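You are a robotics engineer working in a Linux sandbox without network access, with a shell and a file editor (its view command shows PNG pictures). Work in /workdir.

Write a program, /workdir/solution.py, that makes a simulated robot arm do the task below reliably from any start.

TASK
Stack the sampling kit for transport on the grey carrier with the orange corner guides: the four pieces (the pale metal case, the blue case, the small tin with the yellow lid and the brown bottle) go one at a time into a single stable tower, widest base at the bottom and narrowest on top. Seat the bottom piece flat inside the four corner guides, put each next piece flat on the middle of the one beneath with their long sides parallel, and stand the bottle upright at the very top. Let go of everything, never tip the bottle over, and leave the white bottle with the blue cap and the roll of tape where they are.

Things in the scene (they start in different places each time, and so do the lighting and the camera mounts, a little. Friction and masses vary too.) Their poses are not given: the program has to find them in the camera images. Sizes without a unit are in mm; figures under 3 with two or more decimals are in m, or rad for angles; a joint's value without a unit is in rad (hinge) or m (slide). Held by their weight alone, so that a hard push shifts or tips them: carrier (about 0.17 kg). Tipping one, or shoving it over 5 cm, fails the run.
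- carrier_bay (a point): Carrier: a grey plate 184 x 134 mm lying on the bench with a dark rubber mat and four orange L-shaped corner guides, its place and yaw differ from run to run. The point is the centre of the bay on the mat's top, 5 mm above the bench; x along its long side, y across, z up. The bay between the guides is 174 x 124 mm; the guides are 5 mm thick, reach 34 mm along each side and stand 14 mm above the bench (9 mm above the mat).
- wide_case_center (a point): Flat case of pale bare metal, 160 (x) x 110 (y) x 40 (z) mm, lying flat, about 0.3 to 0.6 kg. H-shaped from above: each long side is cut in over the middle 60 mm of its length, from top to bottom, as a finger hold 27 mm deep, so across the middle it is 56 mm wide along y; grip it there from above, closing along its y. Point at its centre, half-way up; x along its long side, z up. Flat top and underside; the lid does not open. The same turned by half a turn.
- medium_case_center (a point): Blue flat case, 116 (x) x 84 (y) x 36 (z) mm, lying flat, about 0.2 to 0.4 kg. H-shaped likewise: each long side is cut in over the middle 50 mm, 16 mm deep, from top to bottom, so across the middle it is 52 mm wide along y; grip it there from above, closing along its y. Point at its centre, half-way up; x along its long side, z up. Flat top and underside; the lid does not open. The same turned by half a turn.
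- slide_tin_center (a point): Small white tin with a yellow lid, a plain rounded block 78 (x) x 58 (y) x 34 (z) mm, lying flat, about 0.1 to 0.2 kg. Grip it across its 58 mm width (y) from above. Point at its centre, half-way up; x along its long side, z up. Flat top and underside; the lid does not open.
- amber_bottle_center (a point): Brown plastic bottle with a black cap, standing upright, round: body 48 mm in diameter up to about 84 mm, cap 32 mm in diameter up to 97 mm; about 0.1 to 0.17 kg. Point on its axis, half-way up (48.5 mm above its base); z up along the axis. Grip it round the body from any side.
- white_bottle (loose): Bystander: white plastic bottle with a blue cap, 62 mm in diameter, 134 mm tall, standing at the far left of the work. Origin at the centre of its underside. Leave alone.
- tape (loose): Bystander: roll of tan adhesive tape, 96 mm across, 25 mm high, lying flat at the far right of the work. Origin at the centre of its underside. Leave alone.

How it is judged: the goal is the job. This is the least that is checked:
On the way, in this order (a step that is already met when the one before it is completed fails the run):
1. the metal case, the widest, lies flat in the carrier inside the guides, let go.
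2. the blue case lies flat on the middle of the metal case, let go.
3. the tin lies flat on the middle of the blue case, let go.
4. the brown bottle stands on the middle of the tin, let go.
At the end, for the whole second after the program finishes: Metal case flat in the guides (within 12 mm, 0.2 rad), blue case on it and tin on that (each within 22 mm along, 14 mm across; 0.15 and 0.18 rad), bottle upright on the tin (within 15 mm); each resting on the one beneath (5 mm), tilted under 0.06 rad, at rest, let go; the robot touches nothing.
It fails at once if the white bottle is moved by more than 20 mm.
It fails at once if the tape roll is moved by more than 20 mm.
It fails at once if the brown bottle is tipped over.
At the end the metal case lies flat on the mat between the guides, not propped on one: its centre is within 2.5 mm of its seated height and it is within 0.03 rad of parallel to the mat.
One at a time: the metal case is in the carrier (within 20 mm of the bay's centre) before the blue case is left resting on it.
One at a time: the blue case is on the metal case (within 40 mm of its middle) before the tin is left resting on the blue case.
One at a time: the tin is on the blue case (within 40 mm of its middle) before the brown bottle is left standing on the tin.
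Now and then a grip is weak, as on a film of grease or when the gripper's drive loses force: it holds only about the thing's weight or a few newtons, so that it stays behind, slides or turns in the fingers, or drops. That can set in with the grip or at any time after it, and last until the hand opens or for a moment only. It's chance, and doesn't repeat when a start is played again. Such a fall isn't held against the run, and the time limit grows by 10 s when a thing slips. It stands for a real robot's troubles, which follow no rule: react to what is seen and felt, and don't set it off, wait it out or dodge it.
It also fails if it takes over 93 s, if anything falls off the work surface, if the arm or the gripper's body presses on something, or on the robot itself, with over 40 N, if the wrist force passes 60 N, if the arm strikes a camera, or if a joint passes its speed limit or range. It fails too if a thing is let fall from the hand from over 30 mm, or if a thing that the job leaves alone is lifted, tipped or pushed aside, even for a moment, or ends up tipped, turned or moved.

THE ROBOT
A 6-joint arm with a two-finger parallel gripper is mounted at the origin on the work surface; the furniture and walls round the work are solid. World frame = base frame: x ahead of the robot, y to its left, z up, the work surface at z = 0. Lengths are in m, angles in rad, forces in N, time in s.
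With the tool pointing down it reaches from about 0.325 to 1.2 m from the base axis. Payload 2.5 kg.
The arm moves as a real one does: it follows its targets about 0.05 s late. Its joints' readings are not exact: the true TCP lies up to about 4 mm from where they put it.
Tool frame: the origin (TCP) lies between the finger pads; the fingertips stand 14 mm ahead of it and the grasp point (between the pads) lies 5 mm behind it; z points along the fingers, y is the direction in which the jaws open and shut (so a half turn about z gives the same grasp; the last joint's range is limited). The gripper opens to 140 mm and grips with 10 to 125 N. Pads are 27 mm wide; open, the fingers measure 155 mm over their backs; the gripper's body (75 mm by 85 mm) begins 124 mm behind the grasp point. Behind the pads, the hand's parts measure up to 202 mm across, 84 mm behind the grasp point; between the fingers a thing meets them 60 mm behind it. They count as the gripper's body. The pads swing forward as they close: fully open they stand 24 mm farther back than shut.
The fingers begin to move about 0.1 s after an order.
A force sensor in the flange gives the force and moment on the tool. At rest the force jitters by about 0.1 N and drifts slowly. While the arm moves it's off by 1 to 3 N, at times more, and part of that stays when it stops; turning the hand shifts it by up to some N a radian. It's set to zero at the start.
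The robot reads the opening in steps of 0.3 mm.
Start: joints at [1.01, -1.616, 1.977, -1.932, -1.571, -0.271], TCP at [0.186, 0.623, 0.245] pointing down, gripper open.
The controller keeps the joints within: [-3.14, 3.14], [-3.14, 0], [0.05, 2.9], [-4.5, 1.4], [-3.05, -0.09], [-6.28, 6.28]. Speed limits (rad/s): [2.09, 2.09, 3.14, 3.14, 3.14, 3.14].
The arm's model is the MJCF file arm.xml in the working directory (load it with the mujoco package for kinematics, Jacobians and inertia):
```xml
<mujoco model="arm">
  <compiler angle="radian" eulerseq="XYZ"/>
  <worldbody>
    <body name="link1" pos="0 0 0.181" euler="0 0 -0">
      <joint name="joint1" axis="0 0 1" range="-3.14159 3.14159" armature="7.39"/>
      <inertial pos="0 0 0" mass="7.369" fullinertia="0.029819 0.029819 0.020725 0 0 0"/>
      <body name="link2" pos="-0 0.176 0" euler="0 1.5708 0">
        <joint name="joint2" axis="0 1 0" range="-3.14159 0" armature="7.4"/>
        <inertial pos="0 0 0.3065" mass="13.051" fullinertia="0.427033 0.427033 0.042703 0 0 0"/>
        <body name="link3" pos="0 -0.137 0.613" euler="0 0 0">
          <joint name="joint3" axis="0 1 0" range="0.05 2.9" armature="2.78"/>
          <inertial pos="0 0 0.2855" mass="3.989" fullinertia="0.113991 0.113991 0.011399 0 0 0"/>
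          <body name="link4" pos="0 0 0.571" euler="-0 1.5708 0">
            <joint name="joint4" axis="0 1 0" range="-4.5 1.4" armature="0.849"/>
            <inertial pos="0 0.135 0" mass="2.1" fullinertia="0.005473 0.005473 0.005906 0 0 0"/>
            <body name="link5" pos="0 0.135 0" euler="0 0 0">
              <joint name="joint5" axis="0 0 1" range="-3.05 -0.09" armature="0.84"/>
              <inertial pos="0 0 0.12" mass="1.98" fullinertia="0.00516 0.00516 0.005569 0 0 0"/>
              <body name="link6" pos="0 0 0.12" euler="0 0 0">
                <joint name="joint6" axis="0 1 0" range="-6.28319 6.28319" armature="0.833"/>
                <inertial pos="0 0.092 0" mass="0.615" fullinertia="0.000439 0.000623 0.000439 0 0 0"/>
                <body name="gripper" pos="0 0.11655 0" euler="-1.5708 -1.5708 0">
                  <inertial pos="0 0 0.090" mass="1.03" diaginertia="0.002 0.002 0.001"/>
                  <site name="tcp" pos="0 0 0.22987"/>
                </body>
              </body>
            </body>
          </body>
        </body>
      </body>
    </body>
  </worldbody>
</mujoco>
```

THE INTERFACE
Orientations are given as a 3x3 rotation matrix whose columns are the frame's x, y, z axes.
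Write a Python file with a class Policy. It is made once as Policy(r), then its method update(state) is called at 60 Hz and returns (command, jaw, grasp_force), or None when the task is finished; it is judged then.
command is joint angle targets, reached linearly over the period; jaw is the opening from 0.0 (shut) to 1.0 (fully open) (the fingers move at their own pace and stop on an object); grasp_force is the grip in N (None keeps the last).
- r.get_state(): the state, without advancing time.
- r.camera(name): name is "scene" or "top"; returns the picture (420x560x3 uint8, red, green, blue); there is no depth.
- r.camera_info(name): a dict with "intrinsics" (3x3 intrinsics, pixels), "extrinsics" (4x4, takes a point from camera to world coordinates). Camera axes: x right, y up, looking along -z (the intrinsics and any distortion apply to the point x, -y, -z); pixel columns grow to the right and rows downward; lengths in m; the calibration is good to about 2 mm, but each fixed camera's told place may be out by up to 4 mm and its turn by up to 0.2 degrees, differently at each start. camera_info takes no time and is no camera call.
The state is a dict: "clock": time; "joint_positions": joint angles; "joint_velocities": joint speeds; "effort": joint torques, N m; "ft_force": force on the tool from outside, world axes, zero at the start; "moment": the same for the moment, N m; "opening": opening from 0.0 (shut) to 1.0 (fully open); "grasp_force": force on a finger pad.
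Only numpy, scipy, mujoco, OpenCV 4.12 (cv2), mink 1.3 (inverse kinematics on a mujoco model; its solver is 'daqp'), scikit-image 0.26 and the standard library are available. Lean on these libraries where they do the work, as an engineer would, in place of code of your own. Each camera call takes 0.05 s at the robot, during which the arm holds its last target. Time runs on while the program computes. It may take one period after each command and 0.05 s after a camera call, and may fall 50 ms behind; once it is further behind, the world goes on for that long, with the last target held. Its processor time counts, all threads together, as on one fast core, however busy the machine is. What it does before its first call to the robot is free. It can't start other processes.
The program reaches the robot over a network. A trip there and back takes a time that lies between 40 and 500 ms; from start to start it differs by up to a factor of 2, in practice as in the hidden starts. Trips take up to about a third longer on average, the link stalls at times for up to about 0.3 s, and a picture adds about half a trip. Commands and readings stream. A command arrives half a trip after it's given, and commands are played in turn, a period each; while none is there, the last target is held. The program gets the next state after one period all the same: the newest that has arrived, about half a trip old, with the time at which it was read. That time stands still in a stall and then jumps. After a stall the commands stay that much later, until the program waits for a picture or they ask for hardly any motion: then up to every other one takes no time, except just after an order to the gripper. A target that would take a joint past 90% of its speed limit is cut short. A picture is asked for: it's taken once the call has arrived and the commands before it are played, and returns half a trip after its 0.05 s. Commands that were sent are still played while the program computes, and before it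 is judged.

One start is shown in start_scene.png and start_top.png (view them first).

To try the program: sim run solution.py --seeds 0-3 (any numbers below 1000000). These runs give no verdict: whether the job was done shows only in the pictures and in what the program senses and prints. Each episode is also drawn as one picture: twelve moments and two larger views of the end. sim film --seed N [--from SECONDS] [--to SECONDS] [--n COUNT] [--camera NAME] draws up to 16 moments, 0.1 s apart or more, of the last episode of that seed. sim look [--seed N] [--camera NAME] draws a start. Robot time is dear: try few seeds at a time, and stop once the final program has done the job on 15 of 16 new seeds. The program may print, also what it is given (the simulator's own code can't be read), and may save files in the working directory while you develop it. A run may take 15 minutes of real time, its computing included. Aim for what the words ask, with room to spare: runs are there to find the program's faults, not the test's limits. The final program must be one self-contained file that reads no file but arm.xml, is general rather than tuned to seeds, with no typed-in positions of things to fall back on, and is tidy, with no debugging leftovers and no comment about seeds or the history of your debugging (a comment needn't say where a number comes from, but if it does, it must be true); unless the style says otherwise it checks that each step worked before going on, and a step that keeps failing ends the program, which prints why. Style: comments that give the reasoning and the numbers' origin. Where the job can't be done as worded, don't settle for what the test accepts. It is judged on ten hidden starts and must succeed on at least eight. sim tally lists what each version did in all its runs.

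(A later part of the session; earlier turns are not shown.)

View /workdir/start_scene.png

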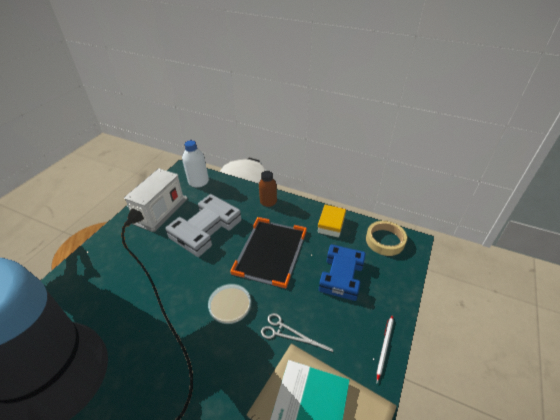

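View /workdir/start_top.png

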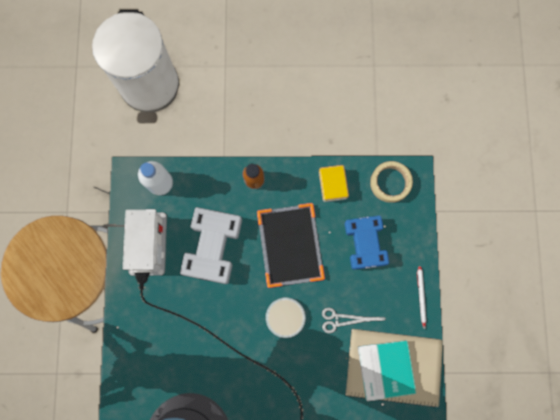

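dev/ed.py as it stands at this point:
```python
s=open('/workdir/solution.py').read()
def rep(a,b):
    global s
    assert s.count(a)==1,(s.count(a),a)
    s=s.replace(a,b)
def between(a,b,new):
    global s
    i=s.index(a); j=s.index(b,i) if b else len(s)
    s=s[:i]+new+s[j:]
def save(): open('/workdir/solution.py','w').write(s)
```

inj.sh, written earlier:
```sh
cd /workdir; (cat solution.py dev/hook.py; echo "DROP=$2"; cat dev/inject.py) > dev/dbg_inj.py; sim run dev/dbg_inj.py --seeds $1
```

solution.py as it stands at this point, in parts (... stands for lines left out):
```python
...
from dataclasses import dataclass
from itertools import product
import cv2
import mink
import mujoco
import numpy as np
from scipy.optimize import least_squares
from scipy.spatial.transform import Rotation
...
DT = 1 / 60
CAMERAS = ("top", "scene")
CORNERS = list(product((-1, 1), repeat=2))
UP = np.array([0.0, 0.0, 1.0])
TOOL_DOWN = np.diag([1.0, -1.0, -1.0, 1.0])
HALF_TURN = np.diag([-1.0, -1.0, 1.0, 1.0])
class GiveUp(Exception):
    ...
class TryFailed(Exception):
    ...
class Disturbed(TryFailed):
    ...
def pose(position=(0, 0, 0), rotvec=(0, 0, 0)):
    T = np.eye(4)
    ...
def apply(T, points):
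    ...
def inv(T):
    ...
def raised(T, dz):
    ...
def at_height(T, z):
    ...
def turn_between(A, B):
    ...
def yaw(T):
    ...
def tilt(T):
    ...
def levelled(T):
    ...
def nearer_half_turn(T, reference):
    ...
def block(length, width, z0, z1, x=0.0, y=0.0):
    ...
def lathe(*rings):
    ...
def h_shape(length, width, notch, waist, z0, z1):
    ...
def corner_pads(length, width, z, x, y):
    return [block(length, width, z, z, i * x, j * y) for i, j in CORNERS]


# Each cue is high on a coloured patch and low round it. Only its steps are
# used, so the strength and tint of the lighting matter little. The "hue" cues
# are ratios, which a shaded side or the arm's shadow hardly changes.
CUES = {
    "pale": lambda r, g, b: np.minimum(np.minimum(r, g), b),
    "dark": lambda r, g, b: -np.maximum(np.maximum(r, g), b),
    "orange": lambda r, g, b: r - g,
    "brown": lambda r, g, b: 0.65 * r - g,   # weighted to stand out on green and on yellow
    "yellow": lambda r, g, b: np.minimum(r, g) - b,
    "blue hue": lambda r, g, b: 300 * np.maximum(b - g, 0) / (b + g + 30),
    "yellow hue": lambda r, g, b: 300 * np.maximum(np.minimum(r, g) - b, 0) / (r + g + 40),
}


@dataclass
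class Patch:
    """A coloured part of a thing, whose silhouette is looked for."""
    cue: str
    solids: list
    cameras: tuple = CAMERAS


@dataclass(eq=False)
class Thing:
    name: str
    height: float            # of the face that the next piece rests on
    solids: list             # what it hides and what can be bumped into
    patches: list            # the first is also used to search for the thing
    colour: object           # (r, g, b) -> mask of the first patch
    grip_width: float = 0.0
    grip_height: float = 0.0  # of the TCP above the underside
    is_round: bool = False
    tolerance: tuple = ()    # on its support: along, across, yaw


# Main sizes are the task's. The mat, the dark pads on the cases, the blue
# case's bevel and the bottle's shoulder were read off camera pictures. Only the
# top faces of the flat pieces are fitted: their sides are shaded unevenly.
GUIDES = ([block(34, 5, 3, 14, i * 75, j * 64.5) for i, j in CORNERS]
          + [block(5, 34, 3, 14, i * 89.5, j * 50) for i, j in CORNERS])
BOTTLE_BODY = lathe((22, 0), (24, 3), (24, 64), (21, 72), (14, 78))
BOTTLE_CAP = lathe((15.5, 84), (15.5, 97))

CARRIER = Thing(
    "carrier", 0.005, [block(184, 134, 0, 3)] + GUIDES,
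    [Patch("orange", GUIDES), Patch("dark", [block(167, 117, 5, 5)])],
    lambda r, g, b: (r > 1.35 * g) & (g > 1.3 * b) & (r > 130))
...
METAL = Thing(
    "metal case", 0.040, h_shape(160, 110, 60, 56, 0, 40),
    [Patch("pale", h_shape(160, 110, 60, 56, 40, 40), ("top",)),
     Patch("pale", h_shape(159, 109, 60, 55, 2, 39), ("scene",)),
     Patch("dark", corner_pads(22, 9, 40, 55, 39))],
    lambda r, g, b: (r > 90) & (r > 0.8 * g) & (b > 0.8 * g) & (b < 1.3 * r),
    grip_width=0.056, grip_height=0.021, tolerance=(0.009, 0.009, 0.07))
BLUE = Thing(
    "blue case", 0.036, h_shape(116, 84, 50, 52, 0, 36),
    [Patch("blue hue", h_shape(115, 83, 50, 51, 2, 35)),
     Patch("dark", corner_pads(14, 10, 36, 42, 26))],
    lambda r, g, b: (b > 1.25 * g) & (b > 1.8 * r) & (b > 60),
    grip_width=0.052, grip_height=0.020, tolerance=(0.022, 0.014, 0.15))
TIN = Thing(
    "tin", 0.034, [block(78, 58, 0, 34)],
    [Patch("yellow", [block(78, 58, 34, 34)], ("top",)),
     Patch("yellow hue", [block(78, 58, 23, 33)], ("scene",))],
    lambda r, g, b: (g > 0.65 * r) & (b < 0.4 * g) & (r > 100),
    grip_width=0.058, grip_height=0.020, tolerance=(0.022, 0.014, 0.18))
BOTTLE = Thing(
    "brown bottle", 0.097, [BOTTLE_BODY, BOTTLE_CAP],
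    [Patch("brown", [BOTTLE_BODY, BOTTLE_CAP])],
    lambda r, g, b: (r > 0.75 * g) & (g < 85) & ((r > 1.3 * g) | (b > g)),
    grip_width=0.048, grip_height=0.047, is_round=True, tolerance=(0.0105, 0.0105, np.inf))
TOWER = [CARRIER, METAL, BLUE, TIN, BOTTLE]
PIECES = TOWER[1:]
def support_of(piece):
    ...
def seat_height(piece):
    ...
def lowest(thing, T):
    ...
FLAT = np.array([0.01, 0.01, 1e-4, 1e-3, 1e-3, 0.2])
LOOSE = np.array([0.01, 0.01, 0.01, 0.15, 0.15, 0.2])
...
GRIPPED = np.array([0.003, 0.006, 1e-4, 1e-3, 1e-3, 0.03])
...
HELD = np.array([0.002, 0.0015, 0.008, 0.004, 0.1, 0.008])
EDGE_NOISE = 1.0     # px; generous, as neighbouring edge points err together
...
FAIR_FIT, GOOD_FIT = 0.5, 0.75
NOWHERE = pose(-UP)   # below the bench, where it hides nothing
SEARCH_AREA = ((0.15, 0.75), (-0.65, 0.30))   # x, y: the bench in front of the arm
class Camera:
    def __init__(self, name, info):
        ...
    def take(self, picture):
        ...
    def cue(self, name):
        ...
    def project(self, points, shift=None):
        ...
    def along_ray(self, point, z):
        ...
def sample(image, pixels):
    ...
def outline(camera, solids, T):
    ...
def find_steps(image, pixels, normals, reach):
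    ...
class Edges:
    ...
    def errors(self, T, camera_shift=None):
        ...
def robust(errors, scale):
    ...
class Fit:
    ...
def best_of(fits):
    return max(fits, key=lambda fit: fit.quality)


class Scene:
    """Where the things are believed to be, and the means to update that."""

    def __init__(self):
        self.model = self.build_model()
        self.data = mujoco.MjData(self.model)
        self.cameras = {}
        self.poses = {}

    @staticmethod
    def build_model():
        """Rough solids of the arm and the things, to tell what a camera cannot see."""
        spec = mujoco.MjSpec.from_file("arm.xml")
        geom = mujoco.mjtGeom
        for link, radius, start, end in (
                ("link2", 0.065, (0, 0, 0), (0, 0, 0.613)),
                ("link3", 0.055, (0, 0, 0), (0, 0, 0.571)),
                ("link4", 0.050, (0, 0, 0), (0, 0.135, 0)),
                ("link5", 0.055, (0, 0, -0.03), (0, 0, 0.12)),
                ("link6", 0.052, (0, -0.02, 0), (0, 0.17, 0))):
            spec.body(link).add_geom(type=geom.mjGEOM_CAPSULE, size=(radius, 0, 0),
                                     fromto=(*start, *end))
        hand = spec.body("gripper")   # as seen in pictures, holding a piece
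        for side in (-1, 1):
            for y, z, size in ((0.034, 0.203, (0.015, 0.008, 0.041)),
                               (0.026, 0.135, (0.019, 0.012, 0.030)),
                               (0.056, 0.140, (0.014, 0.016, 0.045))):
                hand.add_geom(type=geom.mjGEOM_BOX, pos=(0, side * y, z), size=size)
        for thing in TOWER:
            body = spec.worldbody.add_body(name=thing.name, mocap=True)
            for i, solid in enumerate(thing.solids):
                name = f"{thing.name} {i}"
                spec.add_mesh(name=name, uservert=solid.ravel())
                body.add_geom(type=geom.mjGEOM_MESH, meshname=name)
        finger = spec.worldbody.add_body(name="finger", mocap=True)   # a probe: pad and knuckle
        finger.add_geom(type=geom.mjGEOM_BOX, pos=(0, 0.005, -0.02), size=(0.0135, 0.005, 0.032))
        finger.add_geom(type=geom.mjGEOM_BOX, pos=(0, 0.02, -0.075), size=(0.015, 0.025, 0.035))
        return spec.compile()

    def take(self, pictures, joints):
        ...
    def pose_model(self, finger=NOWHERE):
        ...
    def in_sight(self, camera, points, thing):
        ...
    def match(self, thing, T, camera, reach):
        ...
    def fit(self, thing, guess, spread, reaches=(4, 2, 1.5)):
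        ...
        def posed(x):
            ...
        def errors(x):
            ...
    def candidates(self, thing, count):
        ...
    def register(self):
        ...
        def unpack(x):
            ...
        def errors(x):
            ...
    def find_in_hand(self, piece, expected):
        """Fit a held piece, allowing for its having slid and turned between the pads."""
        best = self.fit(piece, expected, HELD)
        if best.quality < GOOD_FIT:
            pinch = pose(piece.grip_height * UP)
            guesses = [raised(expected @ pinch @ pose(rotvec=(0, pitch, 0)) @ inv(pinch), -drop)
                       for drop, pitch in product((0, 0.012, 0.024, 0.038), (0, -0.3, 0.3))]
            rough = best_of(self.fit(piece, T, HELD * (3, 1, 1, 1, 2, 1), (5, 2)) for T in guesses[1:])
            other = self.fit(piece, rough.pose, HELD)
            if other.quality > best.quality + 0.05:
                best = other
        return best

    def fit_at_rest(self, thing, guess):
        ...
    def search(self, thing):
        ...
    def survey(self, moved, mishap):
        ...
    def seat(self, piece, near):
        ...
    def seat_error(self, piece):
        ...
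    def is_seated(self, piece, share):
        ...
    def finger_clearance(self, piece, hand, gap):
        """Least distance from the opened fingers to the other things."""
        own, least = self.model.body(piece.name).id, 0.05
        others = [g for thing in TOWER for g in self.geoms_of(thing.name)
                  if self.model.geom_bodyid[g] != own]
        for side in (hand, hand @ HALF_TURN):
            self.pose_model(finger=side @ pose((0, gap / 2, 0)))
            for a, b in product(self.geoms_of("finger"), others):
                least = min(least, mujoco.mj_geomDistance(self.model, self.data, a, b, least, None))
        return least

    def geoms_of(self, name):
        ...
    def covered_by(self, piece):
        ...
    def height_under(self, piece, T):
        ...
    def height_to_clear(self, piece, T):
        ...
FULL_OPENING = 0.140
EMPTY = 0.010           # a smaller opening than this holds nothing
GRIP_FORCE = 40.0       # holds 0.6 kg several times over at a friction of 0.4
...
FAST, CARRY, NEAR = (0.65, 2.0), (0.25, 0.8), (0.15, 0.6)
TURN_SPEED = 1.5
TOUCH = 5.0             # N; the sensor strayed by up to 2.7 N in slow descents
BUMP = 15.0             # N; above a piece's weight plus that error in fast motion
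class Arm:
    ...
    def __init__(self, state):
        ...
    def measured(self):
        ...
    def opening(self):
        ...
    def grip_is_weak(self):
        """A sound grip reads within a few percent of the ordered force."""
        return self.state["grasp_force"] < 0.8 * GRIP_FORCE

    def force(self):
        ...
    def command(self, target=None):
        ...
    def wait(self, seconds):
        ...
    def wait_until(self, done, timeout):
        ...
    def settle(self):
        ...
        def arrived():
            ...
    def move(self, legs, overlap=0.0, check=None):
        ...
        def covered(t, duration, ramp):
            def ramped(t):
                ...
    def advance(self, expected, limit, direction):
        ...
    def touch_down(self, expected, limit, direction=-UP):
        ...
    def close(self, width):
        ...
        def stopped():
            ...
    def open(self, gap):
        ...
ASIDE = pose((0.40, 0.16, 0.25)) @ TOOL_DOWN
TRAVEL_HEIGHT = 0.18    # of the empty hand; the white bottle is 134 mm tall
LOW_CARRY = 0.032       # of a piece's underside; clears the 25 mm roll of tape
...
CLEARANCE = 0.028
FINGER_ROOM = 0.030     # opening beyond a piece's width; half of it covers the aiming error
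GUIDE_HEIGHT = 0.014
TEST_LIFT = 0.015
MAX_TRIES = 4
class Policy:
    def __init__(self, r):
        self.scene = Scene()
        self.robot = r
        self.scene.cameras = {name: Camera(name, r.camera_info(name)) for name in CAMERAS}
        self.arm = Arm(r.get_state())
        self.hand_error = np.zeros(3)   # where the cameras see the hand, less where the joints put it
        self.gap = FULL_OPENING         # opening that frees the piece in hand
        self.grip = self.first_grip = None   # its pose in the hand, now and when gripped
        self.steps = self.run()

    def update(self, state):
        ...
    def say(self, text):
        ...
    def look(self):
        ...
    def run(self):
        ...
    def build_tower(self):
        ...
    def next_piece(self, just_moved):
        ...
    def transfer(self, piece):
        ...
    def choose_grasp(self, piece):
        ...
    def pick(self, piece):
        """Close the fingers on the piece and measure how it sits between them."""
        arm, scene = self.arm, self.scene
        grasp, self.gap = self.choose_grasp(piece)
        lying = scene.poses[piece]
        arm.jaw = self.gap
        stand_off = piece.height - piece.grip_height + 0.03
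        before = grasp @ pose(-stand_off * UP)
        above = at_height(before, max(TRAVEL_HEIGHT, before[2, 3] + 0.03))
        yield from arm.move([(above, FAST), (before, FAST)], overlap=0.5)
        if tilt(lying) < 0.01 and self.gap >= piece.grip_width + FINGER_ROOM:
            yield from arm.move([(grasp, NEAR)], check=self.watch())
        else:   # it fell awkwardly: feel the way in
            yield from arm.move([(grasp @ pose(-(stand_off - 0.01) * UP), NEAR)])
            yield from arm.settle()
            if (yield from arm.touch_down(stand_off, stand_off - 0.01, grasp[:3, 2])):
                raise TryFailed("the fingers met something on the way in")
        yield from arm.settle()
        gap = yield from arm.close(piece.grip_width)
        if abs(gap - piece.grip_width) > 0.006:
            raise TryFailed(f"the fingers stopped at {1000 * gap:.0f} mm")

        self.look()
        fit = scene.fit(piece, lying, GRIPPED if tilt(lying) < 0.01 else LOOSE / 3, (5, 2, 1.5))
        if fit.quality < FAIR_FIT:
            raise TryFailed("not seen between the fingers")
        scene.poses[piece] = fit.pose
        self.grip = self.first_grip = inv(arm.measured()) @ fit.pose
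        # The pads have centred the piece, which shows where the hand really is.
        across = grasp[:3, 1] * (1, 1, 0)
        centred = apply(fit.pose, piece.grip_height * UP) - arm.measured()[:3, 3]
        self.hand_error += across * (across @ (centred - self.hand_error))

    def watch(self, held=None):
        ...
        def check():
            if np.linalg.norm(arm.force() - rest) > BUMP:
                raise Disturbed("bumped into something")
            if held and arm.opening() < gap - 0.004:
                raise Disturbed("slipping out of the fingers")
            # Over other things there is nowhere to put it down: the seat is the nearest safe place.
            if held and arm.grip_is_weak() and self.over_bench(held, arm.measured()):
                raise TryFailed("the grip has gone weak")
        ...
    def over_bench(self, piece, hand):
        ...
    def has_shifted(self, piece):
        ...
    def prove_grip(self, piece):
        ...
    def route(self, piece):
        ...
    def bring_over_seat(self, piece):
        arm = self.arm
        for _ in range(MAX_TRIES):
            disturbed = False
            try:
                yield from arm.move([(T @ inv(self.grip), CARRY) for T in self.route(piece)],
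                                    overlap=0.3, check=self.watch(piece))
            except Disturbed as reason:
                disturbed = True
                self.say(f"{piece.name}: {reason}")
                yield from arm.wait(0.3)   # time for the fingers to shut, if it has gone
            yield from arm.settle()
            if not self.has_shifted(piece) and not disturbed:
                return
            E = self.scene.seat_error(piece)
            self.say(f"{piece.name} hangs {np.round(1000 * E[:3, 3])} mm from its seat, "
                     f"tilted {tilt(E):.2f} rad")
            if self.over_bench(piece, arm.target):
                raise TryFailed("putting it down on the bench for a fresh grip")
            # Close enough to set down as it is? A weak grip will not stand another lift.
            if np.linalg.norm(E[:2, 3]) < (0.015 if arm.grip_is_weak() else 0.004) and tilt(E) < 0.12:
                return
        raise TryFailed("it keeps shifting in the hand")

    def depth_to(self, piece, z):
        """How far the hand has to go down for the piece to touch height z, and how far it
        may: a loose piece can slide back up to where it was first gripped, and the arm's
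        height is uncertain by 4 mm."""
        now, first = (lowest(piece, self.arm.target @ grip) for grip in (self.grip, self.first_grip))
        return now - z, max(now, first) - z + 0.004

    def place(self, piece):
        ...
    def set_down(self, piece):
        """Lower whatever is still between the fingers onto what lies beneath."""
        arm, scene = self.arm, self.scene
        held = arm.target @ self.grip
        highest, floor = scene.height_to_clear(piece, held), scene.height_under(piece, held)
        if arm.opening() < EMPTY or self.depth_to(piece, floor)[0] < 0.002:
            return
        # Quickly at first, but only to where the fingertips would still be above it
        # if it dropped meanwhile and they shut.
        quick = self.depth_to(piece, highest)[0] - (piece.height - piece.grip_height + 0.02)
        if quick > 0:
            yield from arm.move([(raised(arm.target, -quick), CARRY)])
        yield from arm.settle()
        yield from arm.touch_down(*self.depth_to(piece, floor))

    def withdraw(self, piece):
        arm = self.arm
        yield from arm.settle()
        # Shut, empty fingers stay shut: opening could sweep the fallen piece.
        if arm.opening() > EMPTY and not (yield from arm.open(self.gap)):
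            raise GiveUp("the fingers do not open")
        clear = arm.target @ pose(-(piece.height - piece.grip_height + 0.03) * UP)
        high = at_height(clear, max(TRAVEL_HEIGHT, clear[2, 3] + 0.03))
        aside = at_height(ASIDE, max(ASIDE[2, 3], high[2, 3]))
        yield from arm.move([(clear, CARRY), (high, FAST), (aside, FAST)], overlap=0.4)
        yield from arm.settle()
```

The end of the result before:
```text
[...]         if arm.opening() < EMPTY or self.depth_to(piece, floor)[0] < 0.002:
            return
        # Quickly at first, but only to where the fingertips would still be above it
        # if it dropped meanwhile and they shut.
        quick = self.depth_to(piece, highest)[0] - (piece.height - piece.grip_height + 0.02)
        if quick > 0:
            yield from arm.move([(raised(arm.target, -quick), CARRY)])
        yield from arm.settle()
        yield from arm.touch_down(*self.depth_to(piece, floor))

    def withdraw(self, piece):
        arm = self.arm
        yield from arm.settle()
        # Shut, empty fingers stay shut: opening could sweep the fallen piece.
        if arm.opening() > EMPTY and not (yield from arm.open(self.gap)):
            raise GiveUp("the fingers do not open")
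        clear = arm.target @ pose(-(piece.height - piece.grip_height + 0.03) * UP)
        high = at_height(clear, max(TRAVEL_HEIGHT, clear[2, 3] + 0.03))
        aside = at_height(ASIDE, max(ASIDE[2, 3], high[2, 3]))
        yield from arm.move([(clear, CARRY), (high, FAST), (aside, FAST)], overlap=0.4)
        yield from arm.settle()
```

```bash
cd /workdir; sh dev/inj.sh 0 "{'blue case':0.075,'brown bottle':0.28}"; sh dev/inj.sh 5 "{'metal case':0.27,'tin':0.085}"
```

```text
seed 0: ran (82.19 s, 1.68 s of it while the program computed)
  peaks (forces smoothed over 0.04 s; joint_speed as a share of its limit): {'wrist_N': 16.72, 'joint_speed': 0.75}
  printed:
     13.9 s: metal case is [-1.4  0.2  0. ] mm from its seat, turned -0.003 and tilted 0.000 rad
     20.1 s: INJECT
     20.8 s: blue case: slipping out of the fingers
     21.1 s: blue case: it fell out of the hand
     23.7 s: blue case is [  6.8 -35.7   0. ] mm from its seat, turned -0.048 and tilted 0.000 rad
     36.4 s: blue case is [-3.6 -1.8  0. ] mm from its seat, turned -0.002 and tilted 0.000 rad
     42.8 s: tin: the grip is weak
     45.8 s: tin is [142.7 107.3 -81. ] mm from its seat, turned 0.355 and tilted 0.000 rad
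     57.8 s: tin is [0.8 0.6 0. ] mm from its seat, turned 0.005 and tilted 0.000 rad
     62.7 s: INJECT
     64.4 s: brown bottle: the grip has gone weak
     67.3 s: brown bottle is [ 127.5  229.5 -115. ] mm from its seat, turned -0.000 and tilted 0.000 rad
     80.7 s: brown bottle is [-0.7  0.1  0. ] mm from its seat, turned -0.000 and tilted 0.000 rad
     80.7 s: done: the tower stands
    LOG 286994
seed 0 drawn, picture: /workdir/pics/film_23_0.png
1 run
seed 5: ran (73.49 s, 1.43 s of it while the program computed)
  peaks (forces smoothed over 0.04 s; joint_speed as a share of its limit): {'wrist_N': 13.16, 'joint_speed': 0.75}
  printed:
      7.3 s: INJECT
      8.4 s: metal case: slipping out of the fingers
      8.7 s: metal case: it fell out of the hand
     10.8 s: metal case is [  13.3 -252.5   14.1] mm from its seat, turned -0.098 and tilted 0.342 rad
     25.8 s: metal case is [-0.9  0.5  0. ] mm from its seat, turned 0.003 and tilted 0.000 rad
     38.3 s: blue case is [-2.3 -0.8  0. ] mm from its seat, turned 0.000 and tilted 0.000 rad
     44.2 s: INJECT
     45.0 s: tin: slipping out of the fingers
     45.3 s: tin: it fell out of the hand
     47.7 s: tin is [38.1 34.8  0. ] mm from its seat, turned 0.161 and tilted 0.000 rad
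     59.0 s: tin is [-0.4  0.4  0. ] mm from its seat, turned 0.010 and tilted 0.000 rad
     72.0 s: brown bottle is [-0.6 -0.2  0. ] mm from its seat, turned -0.000 and tilted 0.000 rad
     72.0 s: done: the tower stands
    LOG 264814
seed 5 drawn, picture: /workdir/pics/film_24_5.png
1 run
```

```bash
cd /workdir; PYTHONPATH=dev python - <<'E'
from ed import *
between("# Main sizes are the task's.","GUIDES = (",'''# Main sizes are the task's. The mat, the dark pads on the cases, the depth of the
# tin's lid, the bottle's shoulder and the millimetre or two lost to rounded edges
# were read off camera pictures. From above a top face has the crispest edge; from
# the side the whole silhouette is used, as top and flank look alike in shadow.
''')
rep('''    def __init__(self):
        self.model = self.build_model()''','''    def __init__(self):
        self.model = self.build_model()''')
rep('"""Rough solids of the arm and the things, to tell what a camera cannot see."""','"""Rough solids of the arm and the things, to tell what hides or touches what."""')
rep('''        own, least = self.model.body(piece.name).id, 0.05
        others = [g for thing in TOWER for g in self.geoms_of(thing.name)
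                  if self.model.geom_bodyid[g] != own]
''','''        others = [g for thing in TOWER if thing is not piece for g in self.geoms_of(thing.name)]
        least = 0.05
''')
rep('''            rough = best_of(self.fit(piece, T, HELD * (3, 1, 1, 1, 2, 1), (5, 2)) for T in guesses[1:])
''','''            wider = HELD * (3, 1, 1, 1, 2, 1)
            rough = best_of(self.fit(piece, T, wider, (5, 2)) for T in guesses[1:])
''')
rep('''        self.hand_error = np.zeros(3)   # where the cameras see the hand, less where the joints put it
        self.gap = FULL_OPENING         # opening that frees the piece in hand
        self.grip = self.first_grip = None   # its pose in the hand, now and when gripped
''','''        self.hand_error = np.zeros(3)        # the hand as seen, less as the joints put it
        self.gap = FULL_OPENING              # opening that frees the piece in hand
        self.grip = self.first_grip = None   # its pose in the hand, now and when gripped
''')
rep('''            # Over other things there is nowhere to put it down: the seat is the nearest safe place.
''','''            # Over other things there is nowhere to put it down, so it goes on to the seat.
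''')
rep('''            if np.linalg.norm(E[:2, 3]) < (0.015 if arm.grip_is_weak() else 0.004) and tilt(E) < 0.12:
''','''            close = 0.015 if arm.grip_is_weak() else 0.004
            if np.linalg.norm(E[:2, 3]) < close and tilt(E) < 0.12:
''')
rep('''        now, first = (lowest(piece, self.arm.target @ grip) for grip in (self.grip, self.first_grip))
''','''        now = lowest(piece, self.arm.target @ self.grip)
        first = lowest(piece, self.arm.target @ self.first_grip)
''')
rep('''"""A sound grip reads within a few percent of the ordered force."""''','''"""A sound grip reads about the ordered force or more."""''')
rep('''        stand_off = piece.height - piece.grip_height + 0.03
''','''        stand_off = piece.stand_off
''')
rep("pose(-(piece.height - piece.grip_height + 0.03) * UP)","pose(-piece.stand_off * UP)")
rep('''# on its support: along, across, yaw
''','''# on its support: along, across, yaw

    @property
    def stand_off(self):
        """Way back from the grasp that leaves the fingertips 16 mm above the top."""
        return self.height - self.grip_height + 0.03
''')
rep("self.depth_to(piece, highest)[0] - (piece.height - piece.grip_height + 0.02)","self.depth_to(piece, highest)[0] - (piece.stand_off - 0.01)")
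rep('''        arm.jaw = self.gap
        stand_off = piece.stand_off
        before = grasp @ pose(-stand_off * UP)
''','''        arm.jaw = self.gap
        before = grasp @ pose(-piece.stand_off * UP)
''')
rep('''            yield from arm.move([(grasp @ pose(-(stand_off - 0.01) * UP), NEAR)])
            yield from arm.settle()
            if (yield from arm.touch_down(stand_off, stand_off - 0.01, grasp[:3, 2])):
''','''            depth = piece.stand_off - 0.01
            yield from arm.move([(grasp @ pose(-depth * UP), NEAR)])
            yield from arm.settle()
            if (yield from arm.touch_down(np.inf, depth, grasp[:3, 2])):
''')
save()
E
sed -n '1,/^class Camera/p' solution.py; awk 'length>102' solution.py; sim run solution.py --seeds 100-103
```

```text
"""Stack the sampling kit on its carrier: metal case, blue case, tin, bottle.

Poses come from fitting each thing's outline to colour edges in both cameras.
The cameras and the arm may disagree by more than the 7 mm of play in the bay,
so a piece is measured again in the hand and steered relative to its support,
both seen by the same cameras. After every try the arm steps aside and looks,
and the next move is decided from what lies there. The same loop therefore
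deals with a piece that slipped, fell or was set down badly.

Units are m, rad, N and s. Poses are 4x4 matrices. A thing's frame lies at the
centre of its underside, x along its long side, z up.
"""
from dataclasses import dataclass
from itertools import product

import cv2
import mink
import mujoco
import numpy as np
from scipy.optimize import least_squares
from scipy.spatial.transform import Rotation

cv2.setNumThreads(1)

DT = 1 / 60
CAMERAS = ("top", "scene")
CORNERS = list(product((-1, 1), repeat=2))
UP = np.array([0.0, 0.0, 1.0])
TOOL_DOWN = np.diag([1.0, -1.0, -1.0, 1.0])
HALF_TURN = np.diag([-1.0, -1.0, 1.0, 1.0])


class GiveUp(Exception):
    """The job cannot go on; the text says why."""


class TryFailed(Exception):
    """This try at moving a piece went wrong; look again and start over."""


class Disturbed(TryFailed):
    """A move was broken off; the try may go on if the piece is still well held."""


# ------------------------------------------------------------------ geometry

def pose(position=(0, 0, 0), rotvec=(0, 0, 0)):
    T = np.eye(4)
    T[:3, :3] = cv2.Rodrigues(np.array(rotvec, float))[0]
    T[:3, 3] = position
    return T


def apply(T, points):
    return points @ T[:3, :3].T + T[:3, 3]


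def inv(T):
    return np.linalg.inv(T)


def raised(T, dz):
    return pose(dz * UP) @ T


def at_height(T, z):
    return raised(T, z - T[2, 3])


def turn_between(A, B):
    """Rotation vector, in world axes, that takes A's orientation to B's."""
    return Rotation.from_matrix(B[:3, :3] @ A[:3, :3].T).as_rotvec()


def yaw(T):
    return np.arctan2(T[1, 0], T[0, 0])


def tilt(T):
    return np.arccos(np.clip(T[2, 2], -1, 1))


def levelled(T):
    return pose(T[:3, 3], yaw(T) * UP)


def nearer_half_turn(T, reference):
    """T or T turned half round its z, whichever is closer to the reference."""
    return T if T[:3, 0] @ reference[:3, 0] >= 0 else T @ HALF_TURN


# ---------------------------------------------------------------- the things
# Shapes are lists of convex solids, each an array of vertices, written in mm.

def block(length, width, z0, z1, x=0.0, y=0.0):
    return np.array([(x + i * length / 2, y + j * width / 2, z)
                     for i, j in CORNERS for z in {z0, z1}]) / 1000


def lathe(*rings):
    angles = np.linspace(0, 2 * np.pi, 16, endpoint=False)
    return np.array([(r * np.cos(a), r * np.sin(a), z)
                     for r, z in rings for a in angles]) / 1000


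def h_shape(length, width, notch, waist, z0, z1):
    end = (length - notch) / 2
    return [block(length, waist, z0, z1)] + [
        block(end, width, z0, z1, x=i * (notch + end) / 2) for i in (-1, 1)]


def corner_pads(length, width, z, x, y):
    return [block(length, width, z, z, i * x, j * y) for i, j in CORNERS]


# Each cue is high on a coloured patch and low round it. Only its steps are
# used, so the strength and tint of the lighting matter little. The "hue" cues
# are ratios, which a shaded side or the arm's shadow hardly changes.
CUES = {
    "pale": lambda r, g, b: np.minimum(np.minimum(r, g), b),
    "dark": lambda r, g, b: -np.maximum(np.maximum(r, g), b),
    "orange": lambda r, g, b: r - g,
    "brown": lambda r, g, b: 0.65 * r - g,   # weighted to stand out on green and on yellow
    "yellow": lambda r, g, b: np.minimum(r, g) - b,
    "blue hue": lambda r, g, b: 300 * np.maximum(b - g, 0) / (b + g + 30),
    "yellow hue": lambda r, g, b: 300 * np.maximum(np.minimum(r, g) - b, 0) / (r + g + 40),
}


@dataclass
class Patch:
    """A coloured part of a thing, whose silhouette is looked for."""
    cue: str
    solids: list
    cameras: tuple = CAMERAS


@dataclass(eq=False)
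class Thing:
    name: str
    height: float            # of the face that the next piece rests on
    solids: list             # what it hides and what can be bumped into
    patches: list            # the first is also used to search for the thing
    colour: object           # (r, g, b) -> mask of the first patch
    grip_width: float = 0.0
    grip_height: float = 0.0  # of the TCP above the underside
    is_round: bool = False
    tolerance: tuple = ()    # on its support: along, across, yaw

    @property
    def stand_off(self):
        """Way back from the grasp that leaves the fingertips 16 mm above the top."""
        return self.height - self.grip_height + 0.03


# Main sizes are the task's. The mat, the dark pads on the cases, the depth of the
# tin's lid, the bottle's shoulder and the millimetre or two lost to rounded edges
# were read off camera pictures. From above a top face has the crispest edge; from
# the side the whole silhouette is used, as top and flank look alike in shadow.
GUIDES = ([block(34, 5, 3, 14, i * 75, j * 64.5) for i, j in CORNERS]
          + [block(5, 34, 3, 14, i * 89.5, j * 50) for i, j in CORNERS])
BOTTLE_BODY = lathe((22, 0), (24, 3), (24, 64), (21, 72), (14, 78))
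BOTTLE_CAP = lathe((15.5, 84), (15.5, 97))

CARRIER = Thing(
    "carrier", 0.005, [block(184, 134, 0, 3)] + GUIDES,
    [Patch("orange", GUIDES), Patch("dark", [block(167, 117, 5, 5)])],
    lambda r, g, b: (r > 1.35 * g) & (g > 1.3 * b) & (r > 130))
# The TCP heights keep the fingertips (14 mm ahead) about 8 mm off whatever the
# piece stands on. On the bottle the pads are on the straight part of the body
# and the cap is 15 mm short of the hand (60 mm behind the grasp point).
# The tolerances are the task's (the bottle's 15 mm split between two axes),
# except that half of the metal case's must fit in the 7 mm of play in the bay.
METAL = Thing(
    "metal case", 0.040, h_shape(160, 110, 60, 56, 0, 40),
    [Patch("pale", h_shape(160, 110, 60, 56, 40, 40), ("top",)),
     Patch("pale", h_shape(159, 109, 60, 55, 2, 39), ("scene",)),
     Patch("dark", corner_pads(22, 9, 40, 55, 39))],
    lambda r, g, b: (r > 90) & (r > 0.8 * g) & (b > 0.8 * g) & (b < 1.3 * r),
    grip_width=0.056, grip_height=0.021, tolerance=(0.009, 0.009, 0.07))
BLUE = Thing(
    "blue case", 0.036, h_shape(116, 84, 50, 52, 0, 36),
    [Patch("blue hue", h_shape(115, 83, 50, 51, 2, 35)),
     Patch("dark", corner_pads(14, 10, 36, 42, 26))],
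    lambda r, g, b: (b > 1.25 * g) & (b > 1.8 * r) & (b > 60),
    grip_width=0.052, grip_height=0.020, tolerance=(0.022, 0.014, 0.15))
TIN = Thing(
    "tin", 0.034, [block(78, 58, 0, 34)],
    [Patch("yellow", [block(78, 58, 34, 34)], ("top",)),
     Patch("yellow hue", [block(78, 58, 23, 33)], ("scene",))],
    lambda r, g, b: (g > 0.65 * r) & (b < 0.4 * g) & (r > 100),
    grip_width=0.058, grip_height=0.020, tolerance=(0.022, 0.014, 0.18))
BOTTLE = Thing(
    "brown bottle", 0.097, [BOTTLE_BODY, BOTTLE_CAP],
    [Patch("brown", [BOTTLE_BODY, BOTTLE_CAP])],
    lambda r, g, b: (r > 0.75 * g) & (g < 85) & ((r > 1.3 * g) | (b > g)),
    grip_width=0.048, grip_height=0.047, is_round=True, tolerance=(0.0105, 0.0105, np.inf))
TOWER = [CARRIER, METAL, BLUE, TIN, BOTTLE]
PIECES = TOWER[1:]


def support_of(piece):
    return TOWER[TOWER.index(piece) - 1]


def seat_height(piece):
    return sum(thing.height for thing in TOWER[:TOWER.index(piece)])


def lowest(thing, T):
    return apply(T, np.vstack(thing.solids))[:, 2].min()


# -------------------------------------------------------------------- vision

# How far a pose may be from its guess: x, y, z, roll, pitch, yaw in its own frame.
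FLAT = np.array([0.01, 0.01, 1e-4, 1e-3, 1e-3, 0.2])
LOOSE = np.array([0.01, 0.01, 0.01, 0.15, 0.15, 0.2])
# The closing pads push a piece sideways and square it up.
GRIPPED = np.array([0.003, 0.006, 1e-4, 1e-3, 1e-3, 0.03])
# Between the pads a piece can only slide, mainly down, and turn about the jaw axis.
HELD = np.array([0.002, 0.0015, 0.008, 0.004, 0.1, 0.008])
EDGE_NOISE = 1.0     # px; generous, as neighbouring edge points err together
# Share of the visible outline that lies on edges: enough to accept a pose, and
# enough to stop looking for a better one.
FAIR_FIT, GOOD_FIT = 0.5, 0.75
NOWHERE = pose(-UP)   # below the bench, where it hides nothing
SEARCH_AREA = ((0.15, 0.75), (-0.65, 0.30))   # x, y: the bench in front of the arm


class Camera:
seed 100: ran (53.21 s, 0.91 s of it while the program computed)
  peaks (forces smoothed over 0.04 s; joint_speed as a share of its limit): {'wrist_N': 12.41, 'joint_speed': 0.74}
  printed:
     14.8 s: metal case is [-1.1  0.1  0. ] mm from its seat, turned -0.001 and tilted 0.000 rad
     26.6 s: blue case is [-2.1 -1.   0. ] mm from its seat, turned -0.008 and tilted 0.000 rad
     39.1 s: tin is [0.4 0.4 0. ] mm from its seat, turned -0.006 and tilted 0.000 rad
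     51.8 s: brown bottle is [-0.2 -0.1  0. ] mm from its seat, turned -0.000 and tilted 0.000 rad
     51.8 s: done: the tower stands
seed 101: ran (52.18 s, 0.79 s of it while the program computed)
  peaks (forces smoothed over 0.04 s; joint_speed as a share of its limit): {'wrist_N': 12.12, 'joint_speed': 0.74}
  printed:
     13.8 s: metal case is [-0.5  0.4  0. ] mm from its seat, turned -0.003 and tilted 0.000 rad
     26.1 s: blue case is [-2.2 -0.7  0. ] mm from its seat, turned -0.004 and tilted 0.000 rad
     38.2 s: tin is [-0.6  0.5  0. ] mm from its seat, turned 0.008 and tilted 0.000 rad
     50.7 s: brown bottle is [-0.2 -0.1  0. ] mm from its seat, turned 0.000 and tilted 0.000 rad
     50.7 s: done: the tower stands
seed 102: ran (56.28 s, 1.2 s of it while the program computed)
  peaks (forces smoothed over 0.04 s; joint_speed as a share of its limit): {'wrist_N': 9.18, 'joint_speed': 0.77}
  printed:
      6.2 s: metal case: it slipped on lifting
      8.9 s: metal case is [  19.9 -189.    -5. ] mm from its seat, turned 0.128 and tilted 0.000 rad
     20.9 s: metal case is [ 0.2 -0.2  0. ] mm from its seat, turned 0.000 and tilted 0.000 rad
     31.8 s: blue case is [-0.5 -0.6  0. ] mm from its seat, turned -0.006 and tilted 0.000 rad
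     43.1 s: tin is [0.2 0.5 0. ] mm from its seat, turned 0.002 and tilted 0.000 rad
     54.8 s: brown bottle is [ 0.3 -0.2  0. ] mm from its seat, turned -0.000 and tilted 0.000 rad
     54.8 s: done: the tower stands
seed 103: ran (52.72 s, 0.86 s of it while the program computed)
  peaks (forces smoothed over 0.04 s; joint_speed as a share of its limit): {'wrist_N': 13.4, 'joint_speed': 0.74}
  printed:
     15.0 s: metal case is [0.1 1.  0. ] mm from its seat, turned -0.001 and tilted 0.000 rad
     26.8 s: blue case is [-1.2 -0.   0. ] mm from its seat, turned -0.005 and tilted 0.000 rad
     38.3 s: tin is [-0.8  0.8  0. ] mm from its seat, turned 0.012 and tilted 0.000 rad
     51.3 s: brown bottle is [-0.8  0.2  0. ] mm from its seat, turned 0.000 and tilted 0.000 rad
     51.3 s: done: the tower stands
seed 100 drawn, picture: /workdir/pics/film_28_100.png
seed 101 drawn, picture: /workdir/pics/film_28_101.png
seed 102 drawn, picture: /workdir/pics/film_28_102.png
seed 103 drawn, picture: /workdir/pics/film_28_103.png
4 run
```

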